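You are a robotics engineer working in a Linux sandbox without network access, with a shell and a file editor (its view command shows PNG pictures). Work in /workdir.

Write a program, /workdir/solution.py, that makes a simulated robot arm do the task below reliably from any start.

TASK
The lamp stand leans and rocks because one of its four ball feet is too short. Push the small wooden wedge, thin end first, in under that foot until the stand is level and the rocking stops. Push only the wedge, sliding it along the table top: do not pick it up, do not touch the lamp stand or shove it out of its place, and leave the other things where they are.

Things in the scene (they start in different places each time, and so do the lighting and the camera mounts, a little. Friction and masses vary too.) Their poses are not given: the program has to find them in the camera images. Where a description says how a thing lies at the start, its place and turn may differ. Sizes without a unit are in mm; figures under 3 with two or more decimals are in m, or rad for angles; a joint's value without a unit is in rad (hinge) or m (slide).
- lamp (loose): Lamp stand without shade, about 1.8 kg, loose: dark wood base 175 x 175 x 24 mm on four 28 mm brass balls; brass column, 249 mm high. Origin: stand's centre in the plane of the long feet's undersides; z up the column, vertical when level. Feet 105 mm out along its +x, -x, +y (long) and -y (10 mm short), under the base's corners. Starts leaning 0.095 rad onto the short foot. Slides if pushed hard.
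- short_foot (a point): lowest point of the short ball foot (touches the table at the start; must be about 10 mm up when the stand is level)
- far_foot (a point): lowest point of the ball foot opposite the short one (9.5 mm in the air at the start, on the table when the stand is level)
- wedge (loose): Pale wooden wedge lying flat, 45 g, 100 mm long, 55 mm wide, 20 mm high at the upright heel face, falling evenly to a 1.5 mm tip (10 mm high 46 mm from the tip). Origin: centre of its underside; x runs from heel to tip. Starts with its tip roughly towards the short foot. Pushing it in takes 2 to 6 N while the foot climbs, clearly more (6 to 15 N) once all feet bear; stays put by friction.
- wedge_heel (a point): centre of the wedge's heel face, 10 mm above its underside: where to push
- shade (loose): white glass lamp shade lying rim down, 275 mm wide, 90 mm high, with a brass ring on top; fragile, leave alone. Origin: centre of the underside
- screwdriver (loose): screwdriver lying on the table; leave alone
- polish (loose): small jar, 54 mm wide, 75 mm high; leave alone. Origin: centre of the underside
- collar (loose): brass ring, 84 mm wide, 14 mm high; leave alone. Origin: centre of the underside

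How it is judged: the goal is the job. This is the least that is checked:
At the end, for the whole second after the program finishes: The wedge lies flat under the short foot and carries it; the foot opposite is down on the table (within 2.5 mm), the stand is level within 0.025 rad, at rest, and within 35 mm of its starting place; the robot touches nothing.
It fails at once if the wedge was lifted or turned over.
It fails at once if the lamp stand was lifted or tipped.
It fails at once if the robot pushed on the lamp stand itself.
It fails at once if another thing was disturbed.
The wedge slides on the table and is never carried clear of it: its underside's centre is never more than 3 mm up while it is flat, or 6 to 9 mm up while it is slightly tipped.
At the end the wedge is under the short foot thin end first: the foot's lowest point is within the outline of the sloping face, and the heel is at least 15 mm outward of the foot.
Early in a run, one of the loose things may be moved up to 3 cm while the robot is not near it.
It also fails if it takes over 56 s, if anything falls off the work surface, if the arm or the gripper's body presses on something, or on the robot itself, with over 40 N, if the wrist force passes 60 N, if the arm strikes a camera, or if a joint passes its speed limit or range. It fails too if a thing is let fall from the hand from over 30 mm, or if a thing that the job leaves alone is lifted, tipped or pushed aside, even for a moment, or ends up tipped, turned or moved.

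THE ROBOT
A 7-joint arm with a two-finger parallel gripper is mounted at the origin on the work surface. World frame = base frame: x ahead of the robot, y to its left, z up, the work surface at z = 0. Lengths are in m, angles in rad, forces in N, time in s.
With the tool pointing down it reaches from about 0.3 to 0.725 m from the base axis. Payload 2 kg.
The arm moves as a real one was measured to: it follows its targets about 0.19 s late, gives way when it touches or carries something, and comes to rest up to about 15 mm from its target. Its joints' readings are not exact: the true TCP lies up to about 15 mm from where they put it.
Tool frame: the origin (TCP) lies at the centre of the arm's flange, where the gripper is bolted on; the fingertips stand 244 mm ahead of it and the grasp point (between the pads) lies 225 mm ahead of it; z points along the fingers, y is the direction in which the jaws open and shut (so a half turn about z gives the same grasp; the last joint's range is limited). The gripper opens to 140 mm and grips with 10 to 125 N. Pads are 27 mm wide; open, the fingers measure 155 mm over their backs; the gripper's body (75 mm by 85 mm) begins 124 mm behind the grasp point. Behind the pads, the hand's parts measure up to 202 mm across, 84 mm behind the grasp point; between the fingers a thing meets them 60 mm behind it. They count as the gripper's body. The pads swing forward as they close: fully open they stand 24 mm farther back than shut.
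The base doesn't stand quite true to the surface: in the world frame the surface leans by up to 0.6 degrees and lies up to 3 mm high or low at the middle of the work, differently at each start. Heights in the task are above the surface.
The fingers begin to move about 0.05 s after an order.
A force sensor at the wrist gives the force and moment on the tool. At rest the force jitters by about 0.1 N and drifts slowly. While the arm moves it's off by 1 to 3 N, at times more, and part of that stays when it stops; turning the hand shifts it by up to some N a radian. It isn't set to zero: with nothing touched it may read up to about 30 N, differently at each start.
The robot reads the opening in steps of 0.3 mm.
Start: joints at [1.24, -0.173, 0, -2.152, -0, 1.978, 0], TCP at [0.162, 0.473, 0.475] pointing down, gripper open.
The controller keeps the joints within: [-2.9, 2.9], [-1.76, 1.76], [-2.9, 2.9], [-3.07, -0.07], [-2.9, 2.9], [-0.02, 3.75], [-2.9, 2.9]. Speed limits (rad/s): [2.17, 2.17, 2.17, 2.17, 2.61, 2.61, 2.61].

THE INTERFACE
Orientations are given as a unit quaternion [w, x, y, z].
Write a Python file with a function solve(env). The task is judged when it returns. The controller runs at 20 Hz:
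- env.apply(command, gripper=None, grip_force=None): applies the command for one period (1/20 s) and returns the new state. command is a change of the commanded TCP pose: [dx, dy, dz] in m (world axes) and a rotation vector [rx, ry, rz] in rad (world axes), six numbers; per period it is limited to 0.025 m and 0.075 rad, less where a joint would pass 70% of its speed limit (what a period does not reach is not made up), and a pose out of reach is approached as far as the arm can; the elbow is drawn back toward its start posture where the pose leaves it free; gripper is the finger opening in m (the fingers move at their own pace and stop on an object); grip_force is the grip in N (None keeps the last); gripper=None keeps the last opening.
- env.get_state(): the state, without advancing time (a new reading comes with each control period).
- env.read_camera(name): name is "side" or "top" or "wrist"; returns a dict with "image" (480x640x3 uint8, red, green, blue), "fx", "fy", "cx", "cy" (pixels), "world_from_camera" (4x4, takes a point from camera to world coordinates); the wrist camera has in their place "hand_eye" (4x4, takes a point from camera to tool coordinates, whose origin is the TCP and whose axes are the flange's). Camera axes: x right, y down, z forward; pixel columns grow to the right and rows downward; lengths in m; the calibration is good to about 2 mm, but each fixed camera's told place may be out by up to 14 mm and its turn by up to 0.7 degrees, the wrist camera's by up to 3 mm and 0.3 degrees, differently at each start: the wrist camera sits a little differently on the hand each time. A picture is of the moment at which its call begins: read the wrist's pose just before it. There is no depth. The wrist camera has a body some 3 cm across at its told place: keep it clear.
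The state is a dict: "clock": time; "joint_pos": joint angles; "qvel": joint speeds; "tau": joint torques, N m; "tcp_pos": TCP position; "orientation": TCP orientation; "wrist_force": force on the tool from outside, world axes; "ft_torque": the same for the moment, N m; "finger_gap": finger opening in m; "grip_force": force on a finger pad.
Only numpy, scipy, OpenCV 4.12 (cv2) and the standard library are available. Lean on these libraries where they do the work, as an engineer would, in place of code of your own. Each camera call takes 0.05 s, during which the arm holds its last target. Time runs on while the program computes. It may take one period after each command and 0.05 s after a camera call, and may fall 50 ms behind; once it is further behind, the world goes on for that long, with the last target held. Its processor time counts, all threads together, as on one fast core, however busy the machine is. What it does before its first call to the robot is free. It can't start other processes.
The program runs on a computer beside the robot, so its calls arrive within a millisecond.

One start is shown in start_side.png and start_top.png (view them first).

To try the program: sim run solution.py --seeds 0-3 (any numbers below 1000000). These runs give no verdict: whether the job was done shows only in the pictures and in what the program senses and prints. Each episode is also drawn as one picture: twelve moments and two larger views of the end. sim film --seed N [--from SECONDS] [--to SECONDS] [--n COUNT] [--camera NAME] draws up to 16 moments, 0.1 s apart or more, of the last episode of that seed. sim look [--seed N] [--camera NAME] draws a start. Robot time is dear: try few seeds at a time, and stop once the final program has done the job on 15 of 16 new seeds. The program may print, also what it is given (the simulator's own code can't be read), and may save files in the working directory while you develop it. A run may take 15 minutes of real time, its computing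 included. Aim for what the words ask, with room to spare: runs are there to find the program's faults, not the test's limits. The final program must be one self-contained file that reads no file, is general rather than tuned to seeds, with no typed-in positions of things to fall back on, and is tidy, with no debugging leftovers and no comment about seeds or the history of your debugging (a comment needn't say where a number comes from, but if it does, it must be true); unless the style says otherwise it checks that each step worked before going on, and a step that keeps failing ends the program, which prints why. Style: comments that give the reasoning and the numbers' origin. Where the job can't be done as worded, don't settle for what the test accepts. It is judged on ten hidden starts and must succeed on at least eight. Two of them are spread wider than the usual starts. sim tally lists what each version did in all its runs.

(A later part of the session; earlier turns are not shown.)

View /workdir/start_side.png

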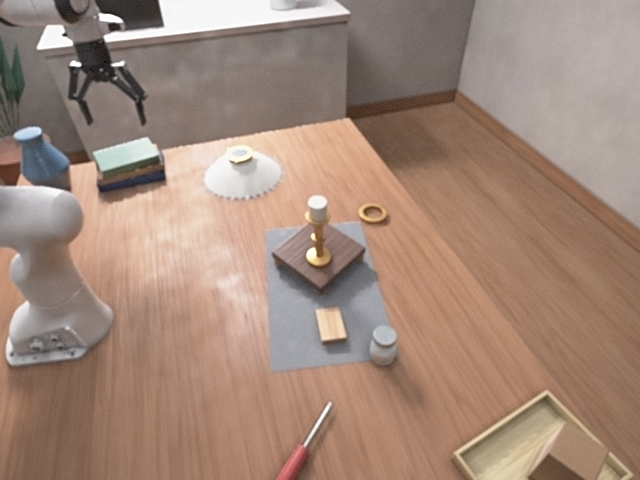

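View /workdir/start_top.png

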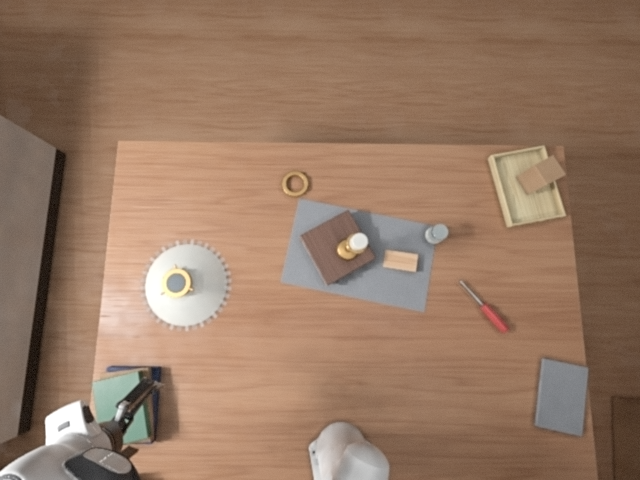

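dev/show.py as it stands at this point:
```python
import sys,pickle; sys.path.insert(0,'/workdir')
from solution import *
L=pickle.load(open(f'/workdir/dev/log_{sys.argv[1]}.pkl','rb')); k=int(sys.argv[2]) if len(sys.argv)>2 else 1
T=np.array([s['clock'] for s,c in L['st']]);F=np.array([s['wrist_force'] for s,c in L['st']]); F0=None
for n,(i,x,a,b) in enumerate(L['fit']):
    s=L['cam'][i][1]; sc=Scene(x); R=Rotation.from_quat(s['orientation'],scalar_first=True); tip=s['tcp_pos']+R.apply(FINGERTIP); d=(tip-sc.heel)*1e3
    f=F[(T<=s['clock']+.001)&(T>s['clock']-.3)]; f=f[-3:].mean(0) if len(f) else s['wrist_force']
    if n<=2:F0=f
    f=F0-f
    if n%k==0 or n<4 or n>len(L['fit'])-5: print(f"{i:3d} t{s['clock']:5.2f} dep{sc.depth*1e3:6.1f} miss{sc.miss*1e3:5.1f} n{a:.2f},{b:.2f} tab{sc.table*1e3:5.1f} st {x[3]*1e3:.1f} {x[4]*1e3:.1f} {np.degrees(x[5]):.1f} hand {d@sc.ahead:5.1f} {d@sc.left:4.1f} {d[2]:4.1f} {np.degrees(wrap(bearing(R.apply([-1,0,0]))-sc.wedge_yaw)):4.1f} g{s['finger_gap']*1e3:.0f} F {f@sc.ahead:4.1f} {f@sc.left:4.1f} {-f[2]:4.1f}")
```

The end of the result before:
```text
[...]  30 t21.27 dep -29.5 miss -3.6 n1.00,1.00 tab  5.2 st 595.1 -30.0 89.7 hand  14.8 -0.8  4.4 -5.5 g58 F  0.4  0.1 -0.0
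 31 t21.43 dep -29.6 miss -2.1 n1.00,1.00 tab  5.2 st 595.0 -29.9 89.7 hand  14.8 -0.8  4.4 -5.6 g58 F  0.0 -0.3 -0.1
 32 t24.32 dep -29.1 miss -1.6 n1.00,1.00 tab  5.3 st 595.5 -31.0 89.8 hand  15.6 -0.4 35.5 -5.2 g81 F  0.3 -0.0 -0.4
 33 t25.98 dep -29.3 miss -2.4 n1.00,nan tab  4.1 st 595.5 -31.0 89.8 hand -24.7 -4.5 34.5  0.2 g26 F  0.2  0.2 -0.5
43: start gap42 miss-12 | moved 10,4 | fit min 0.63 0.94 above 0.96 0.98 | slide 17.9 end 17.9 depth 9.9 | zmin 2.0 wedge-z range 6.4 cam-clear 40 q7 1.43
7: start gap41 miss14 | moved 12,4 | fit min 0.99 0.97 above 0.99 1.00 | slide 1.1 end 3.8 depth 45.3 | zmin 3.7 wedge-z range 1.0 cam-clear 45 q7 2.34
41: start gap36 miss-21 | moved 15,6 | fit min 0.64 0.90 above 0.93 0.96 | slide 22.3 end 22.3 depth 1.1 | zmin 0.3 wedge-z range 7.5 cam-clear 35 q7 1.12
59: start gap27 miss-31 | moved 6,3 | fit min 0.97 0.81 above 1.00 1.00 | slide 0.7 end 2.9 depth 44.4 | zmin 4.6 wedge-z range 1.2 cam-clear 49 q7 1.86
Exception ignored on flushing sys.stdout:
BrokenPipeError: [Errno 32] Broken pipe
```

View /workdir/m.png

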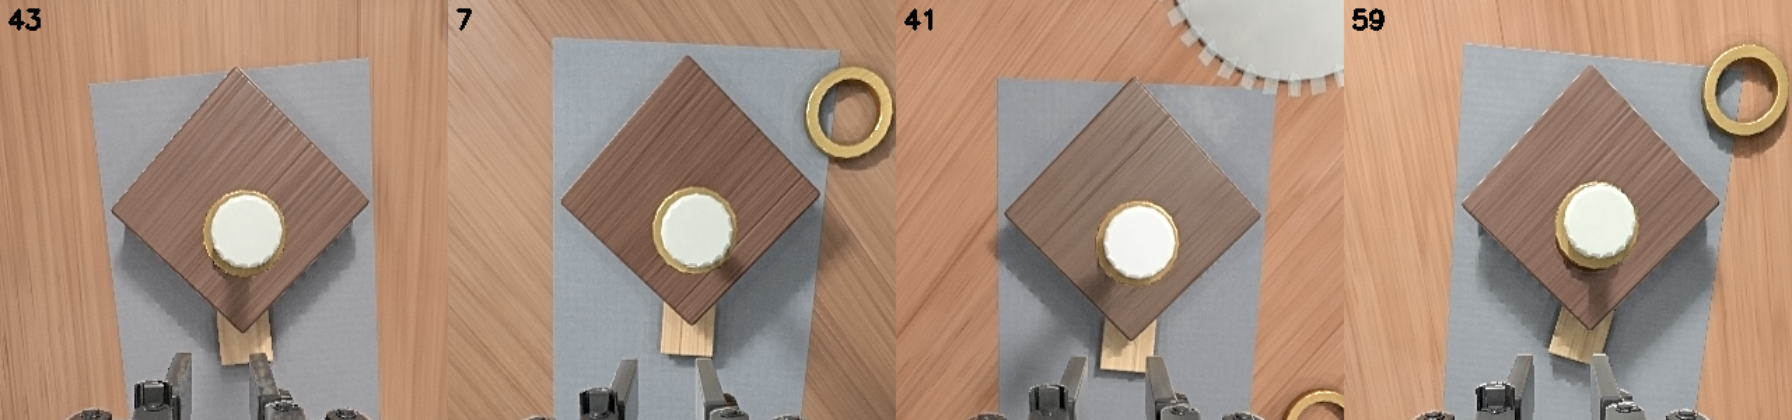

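```bash
cd /workdir; python3 dev/show.py 41 | tail -n 32;python3 dev/show.py 7 | tail -n 42;  python3 dev/show.py 59 | grep -E "n...., ?0\.[0-8]"
```

```text
 32 t22.87 dep -29.0 miss -0.5 n1.00,nan tab  4.0 st 541.2 196.0 128.8 hand -13.7 -0.8  6.6 -0.0 g26 F  0.4 -0.3  0.2
 33 t23.02 dep -27.2 miss  0.3 n1.00,nan tab  4.1 st 539.6 197.5 128.8 hand -13.7 -0.9  6.5  0.0 g26 F  0.3  0.3  0.1
 34 t23.17 dep -23.9 miss  0.2 n1.00,nan tab  4.1 st 539.7 197.4 128.8 hand -13.7 -0.9  6.4  0.1 g26 F  0.4 -0.1  0.3
 35 t23.32 dep -20.9 miss -0.3 n1.00,0.95 tab  4.1 st 539.8 197.4 128.8 hand -13.7 -0.9  6.4  0.0 g26 F  0.3 -0.3  0.8
 36 t23.47 dep -17.8 miss -0.4 n0.98,1.00 tab  4.1 st 539.9 197.3 128.8 hand -13.7 -0.9  6.4  0.0 g26 F  0.7 -0.0  0.5
 37 t23.62 dep -14.5 miss -0.4 n0.97,1.00 tab  4.1 st 540.0 197.2 128.8 hand -13.7 -0.8  6.4 -0.1 g26 F  0.4  0.2  0.2
 38 t23.77 dep -11.1 miss -0.3 n0.99,1.00 tab  4.2 st 540.2 197.0 128.8 hand -13.7 -0.9  6.4  0.0 g26 F  0.3  0.2  0.6
 39 t23.92 dep -10.0 miss -0.4 n1.00,1.00 tab  4.2 st 540.1 197.1 128.8 hand -13.5 -0.9  6.7 -0.1 g26 F  1.5 -0.2  0.5
 40 t24.07 dep  -9.8 miss -0.4 n1.00,1.00 tab  4.3 st 540.1 197.2 128.8 hand -13.5 -0.7  6.7 -0.1 g26 F  2.4 -0.2  0.3
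 41 t24.22 dep  -9.1 miss -0.2 n1.00,1.00 tab  4.2 st 540.1 197.3 128.8 hand -13.6 -0.9  6.9  0.0 g26 F  3.0 -0.2  0.3
 42 t24.37 dep  -5.9 miss -0.1 n1.00,1.00 tab  4.6 st 540.0 197.5 128.8 hand -13.7 -0.9  6.7  0.0 g26 F  3.3 -0.3  0.5
 43 t24.52 dep  -5.4 miss -0.2 n0.83,0.98 tab  6.1 st 539.9 197.7 128.8 hand  -6.6 -0.9  4.6  0.1 g26 F  2.3  0.2  0.6
 44 t24.67 dep  -4.9 miss -0.2 n0.79,0.90 tab  7.5 st 539.9 197.7 128.8 hand  -0.6 -1.0  3.1  0.2 g26 F  2.0 -0.5  0.2
 45 t24.82 dep  -4.5 miss -0.6 n0.78,0.93 tab  7.7 st 539.7 197.9 128.8 hand   1.8 -1.0  2.8  0.2 g26 F  1.8  0.0 -0.1
 46 t24.97 dep  -4.4 miss -0.9 n0.78,0.91 tab  7.7 st 539.6 197.9 128.8 hand   2.7 -1.0  2.7  0.2 g26 F  2.3  0.3  0.5
 47 t25.12 dep  -3.8 miss -1.2 n0.81,0.91 tab  8.1 st 539.5 198.1 128.9 hand   3.5 -1.0  2.4  0.1 g26 F  2.6  0.2  0.6
 48 t25.27 dep  -3.2 miss -1.2 n0.80,0.92 tab  8.4 st 539.3 198.4 128.8 hand   5.6 -0.9  2.0 -0.0 g26 F  2.5  0.2  0.6
 49 t25.42 dep  -2.2 miss -0.8 n0.82,0.95 tab  8.8 st 539.0 198.9 128.9 hand   8.1 -0.9  1.5  0.1 g26 F  2.0  0.4  0.5
 50 t25.57 dep  -1.3 miss -0.6 n0.78,0.97 tab  9.2 st 538.8 199.3 128.9 hand  10.4 -0.9  1.1  0.1 g26 F  1.9  0.5  0.4
 51 t25.72 dep  -0.3 miss -0.5 n0.81,0.99 tab  9.6 st 538.6 199.6 128.9 hand  12.0 -0.9  0.7  0.0 g26 F  1.9  0.2  0.6
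 52 t25.87 dep   0.5 miss -0.3 n0.79,0.99 tab  9.8 st 538.4 199.9 128.9 hand  13.6 -0.8  0.4 -0.1 g26 F  1.9  0.0  0.5
 53 t26.02 dep   1.8 miss -0.1 n0.80,1.00 tab 10.1 st 538.3 200.2 128.9 hand  14.8 -1.0  0.1  0.2 g26 F  1.6 -0.0  0.4
 54 t26.17 dep   3.5 miss -0.1 n0.78,1.00 tab 10.4 st 538.1 200.5 128.9 hand  16.0 -0.8 -0.2 -0.1 g26 F  1.6 -0.5  0.8
 55 t26.32 dep   5.5 miss  0.1 n0.77,1.00 tab 10.5 st 538.0 200.7 128.9 hand  16.8 -0.9 -0.4  0.1 g26 F  1.9 -0.7  0.8
 56 t26.47 dep   6.7 miss  0.3 n0.76,1.00 tab 10.5 st 537.9 200.9 128.9 hand  16.9 -1.0 -0.3  0.1 g26 F  2.7 -0.4  0.0
 57 t26.62 dep   8.1 miss  0.3 n0.76,1.00 tab 10.5 st 537.8 201.0 128.9 hand  16.0 -1.0 -0.4  0.2 g26 F  3.5 -0.2  0.1
 58 t26.77 dep   9.5 miss  0.5 n0.75,1.00 tab 10.5 st 537.8 201.1 128.9 hand  15.4 -1.2 -0.3  0.4 g26 F  4.3  0.0  0.2
 59 t26.92 dep  10.8 miss  0.5 n0.75,1.00 tab 10.3 st 537.7 201.4 128.9 hand  15.2 -1.1  0.0  0.3 g26 F  5.6  0.3 -0.2
 60 t27.07 dep  10.2 miss  0.7 n0.75,1.00 tab 10.2 st 535.9 203.8 128.9 hand  15.8 -1.1  0.1  0.3 g26 F  6.2  0.1 -0.5
 61 t27.22 dep   7.3 miss  0.5 n0.76,1.00 tab 10.3 st 532.4 208.6 129.2 hand  18.4 -1.1 -0.0  0.2 g26 F  6.4  0.5 -0.7
 62 t28.07 dep   1.1 miss  0.7 n0.64,1.00 tab 11.1 st 526.6 215.0 129.4 hand   8.8  2.5  2.5 -0.3 g26 F  0.3 -0.0  1.0
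 63 t33.07 dep  41.8 miss  0.8 n0.94,0.96 tab -6.0 st 538.3 205.0 128.9 hand  77.9 14.9 330.6  5.7 g26 F  0.1  0.4  0.3
 39 t24.58 dep -11.1 miss  0.9 n1.00,1.00 tab  2.5 st 595.9 97.4 52.9 hand -12.6 -1.0  7.0 -0.1 g26 F  0.5  0.2  0.7
 40 t24.73 dep  -8.1 miss  0.6 n1.00,1.00 tab  2.5 st 596.0 97.3 52.9 hand -12.6 -1.0  6.8 -0.1 g26 F  0.6 -0.2  0.8
 41 t24.88 dep  -7.2 miss  0.5 n1.00,1.00 tab  2.5 st 596.1 97.3 52.9 hand -12.6 -1.1  6.9 -0.1 g26 F  2.0 -0.2  2.0
 42 t25.03 dep  -6.7 miss  0.7 n1.00,1.00 tab  2.5 st 596.1 97.4 52.9 hand -12.5 -1.1  6.9 -0.0 g26 F  3.4 -0.2  2.4
 43 t25.18 dep  -3.9 miss  0.7 n1.00,1.00 tab  2.4 st 596.2 97.6 52.9 hand -12.6 -1.0  7.1 -0.0 g26 F  3.4 -0.3  1.8
 44 t25.33 dep   2.2 miss -0.1 n0.99,1.00 tab  2.5 st 596.4 97.6 52.9 hand -12.0 -1.0  7.0 -0.0 g26 F  2.1 -0.2  1.5
 45 t25.48 dep   8.3 miss -0.7 n1.00,1.00 tab  2.2 st 596.5 97.5 52.9 hand -12.2 -1.1  7.3 -0.1 g26 F  1.7  0.2  1.8
 46 t25.63 dep  11.1 miss -0.6 n1.00,1.00 tab  2.2 st 596.5 97.6 52.9 hand -12.4 -0.9  7.3 -0.2 g26 F  2.1  0.0  2.6
 47 t25.78 dep  12.5 miss -0.3 n1.00,1.00 tab  2.3 st 596.5 97.5 52.9 hand -12.4 -1.0  7.3 -0.2 g26 F  2.4 -0.1  2.4
 48 t25.93 dep  14.7 miss -0.0 n1.00,1.00 tab  2.3 st 596.4 97.5 52.9 hand -12.4 -1.0  7.3 -0.2 g26 F  2.3 -0.4  1.8
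 49 t26.08 dep  18.0 miss  0.2 n1.00,1.00 tab  2.4 st 596.4 97.7 52.9 hand -12.4 -1.0  7.1 -0.2 g26 F  2.2 -0.3  1.8
 50 t26.23 dep  21.6 miss  0.3 n1.00,1.00 tab  2.3 st 596.5 97.7 52.9 hand -12.4 -1.0  7.3 -0.2 g26 F  2.3 -0.3  1.6
 51 t26.38 dep  24.8 miss  0.4 n1.00,1.00 tab  2.4 st 596.5 97.8 52.9 hand -12.3 -1.0  7.2 -0.2 g26 F  2.0 -0.6  2.1
 52 t26.53 dep  27.4 miss  0.4 n1.00,1.00 tab  2.3 st 596.6 97.8 52.9 hand -12.3 -1.2  7.3 -0.0 g26 F  1.9  0.0  2.0
 53 t26.68 dep  29.8 miss  0.3 n1.00,1.00 tab  2.5 st 596.7 97.9 52.9 hand -12.4 -1.2  7.1 -0.1 g26 F  1.9  0.4  2.1
 54 t26.83 dep  31.9 miss  0.2 n1.00,1.00 tab  2.5 st 596.7 98.0 52.9 hand -12.3 -1.2  7.1 -0.0 g26 F  1.8  0.2  1.8
 55 t26.98 dep  33.7 miss -0.1 n1.00,1.00 tab  2.6 st 596.8 98.0 52.9 hand -12.3 -1.1  7.0 -0.1 g26 F  2.0  0.3  1.5
 56 t27.13 dep  35.5 miss -0.2 n1.00,1.00 tab  2.7 st 596.8 98.0 52.8 hand -12.4 -1.1  6.9 -0.1 g26 F  2.1  0.3  1.8
 57 t27.28 dep  36.8 miss -0.3 n1.00,1.00 tab  2.8 st 596.9 98.0 52.8 hand -12.4 -1.1  6.9 -0.0 g26 F  1.8  0.5  1.9
 58 t27.43 dep  38.0 miss -0.3 n1.00,1.00 tab  2.8 st 596.9 98.1 52.8 hand -12.4 -1.1  6.8  0.0 g26 F  1.8  0.3  1.9
 59 t27.58 dep  39.0 miss -0.5 n1.00,1.00 tab  2.8 st 596.9 98.0 52.8 hand -12.3 -1.1  6.8 -0.0 g26 F  1.9  0.1  1.7
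 60 t27.73 dep  39.7 miss -0.5 n1.00,1.00 tab  2.8 st 597.0 98.1 52.8 hand -12.3 -1.1  6.8 -0.0 g26 F  2.0  0.2  1.9
 61 t27.88 dep  40.5 miss -0.5 n1.00,1.00 tab  2.8 st 597.0 98.1 52.8 hand -12.4 -1.1  6.8 -0.0 g26 F  2.1  0.3  2.1
 62 t28.03 dep  41.1 miss -0.6 n1.00,1.00 tab  2.8 st 597.0 98.1 52.8 hand -12.3 -1.1  6.9 -0.1 g26 F  2.1  0.4  2.1
 63 t28.18 dep  41.6 miss -0.6 n1.00,1.00 tab  2.8 st 597.0 98.1 52.8 hand -12.3 -1.1  6.9 -0.1 g26 F  2.2  0.1  2.4
 64 t28.33 dep  41.8 miss -0.6 n1.00,1.00 tab  2.8 st 597.0 98.1 52.8 hand -12.3 -1.1  6.9 -0.2 g26 F  2.2  0.0  2.5
 65 t28.48 dep  41.9 miss -0.6 n1.00,1.00 tab  2.8 st 597.1 98.1 52.8 hand -12.3 -1.1  6.8 -0.2 g26 F  2.5  0.0  2.5
 66 t28.63 dep  42.2 miss -0.5 n1.00,1.00 tab  2.8 st 597.1 98.1 52.8 hand -12.4 -1.1  6.8 -0.2 g26 F  2.5 -0.1  2.4
 67 t28.78 dep  42.4 miss -0.5 n1.00,1.00 tab  2.9 st 597.1 98.1 52.8 hand -12.3 -1.0  6.8 -0.2 g26 F  2.6 -0.1  2.3
 68 t28.93 dep  42.7 miss -0.6 n1.00,1.00 tab  2.9 st 597.1 98.1 52.8 hand -12.4 -1.0  6.8 -0.2 g26 F  2.7 -0.0  2.4
 69 t29.08 dep  42.8 miss -0.5 n1.00,1.00 tab  2.9 st 597.1 98.1 52.8 hand -12.3 -1.0  6.8 -0.2 g26 F  2.9  0.1  2.6
 70 t29.23 dep  43.0 miss -0.6 n1.00,1.00 tab  2.8 st 597.1 98.1 52.8 hand -12.4 -1.0  6.9 -0.3 g26 F  3.0 -0.1  2.4
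 71 t29.38 dep  43.0 miss -0.5 n1.00,1.00 tab  2.7 st 597.2 98.1 52.8 hand -12.2 -1.0  6.9 -0.2 g26 F  3.3 -0.3  2.6
 72 t29.53 dep  43.3 miss -0.5 n1.00,1.00 tab  2.6 st 597.3 98.1 52.8 hand -12.3 -1.1  7.0 -0.2 g26 F  3.5 -0.3  2.9
 73 t29.68 dep  43.5 miss -0.4 n1.00,1.00 tab  2.6 st 597.3 98.1 52.8 hand -12.2 -1.1  7.0 -0.1 g26 F  4.0 -0.6  3.0
 74 t29.83 dep  43.8 miss -0.4 n1.00,1.00 tab  2.6 st 597.3 98.0 52.8 hand -12.3 -1.1  7.0 -0.2 g26 F  4.5 -0.8  3.1
 75 t29.98 dep  44.1 miss -0.3 n1.00,1.00 tab  2.6 st 597.4 98.0 52.8 hand -12.3 -1.1  7.0 -0.1 g26 F  4.8 -1.0  3.3
 76 t30.13 dep  44.3 miss -0.3 n1.00,1.00 tab  2.6 st 597.4 98.0 52.8 hand -12.2 -1.1  7.1 -0.1 g26 F  5.3 -1.0  3.5
 77 t30.28 dep  44.5 miss -0.2 n1.00,1.00 tab  2.6 st 597.6 98.1 52.8 hand -12.2 -1.0  7.0 -0.1 g26 F  5.6 -1.3  3.8
 78 t30.43 dep  44.4 miss -0.1 n1.00,1.00 tab  2.5 st 598.3 98.8 52.9 hand -12.1 -1.1  7.1 -0.1 g26 F  5.8 -1.1  3.7
 79 t31.28 dep  45.3 miss -0.3 n1.00,1.00 tab  2.5 st 599.1 99.5 53.2 hand -27.4 -4.4  3.0 -0.5 g26 F  0.2 -0.1  0.6
 80 t35.63 dep  43.7 miss -0.8 n1.00,1.00 tab -5.6 st 604.7 88.7 52.7 hand  61.5 22.5 329.4  3.7 g26 F -0.2 -0.1 -0.3
 34 t23.55 dep -25.2 miss -0.1 n1.00,0.81 tab  3.1 st 683.6 74.6 82.1 hand -13.6 -0.2  7.8  0.1 g26 F  0.0 -0.2 -0.6
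 57 t27.00 dep  37.9 miss -0.0 n1.00,0.89 tab  3.4 st 683.3 74.9 81.8 hand -13.9 -0.3  6.7  0.2 g26 F  1.5 -0.6  1.0
 58 t27.15 dep  38.8 miss -0.0 n1.00,0.89 tab  3.4 st 683.3 74.9 81.8 hand -13.8 -0.4  6.7  0.2 g26 F  1.4 -0.4  1.0
 59 t27.30 dep  39.6 miss -0.1 n1.00,0.89 tab  3.3 st 683.4 74.9 81.8 hand -13.8 -0.4  6.8  0.2 g26 F  1.2 -0.6  0.7
```

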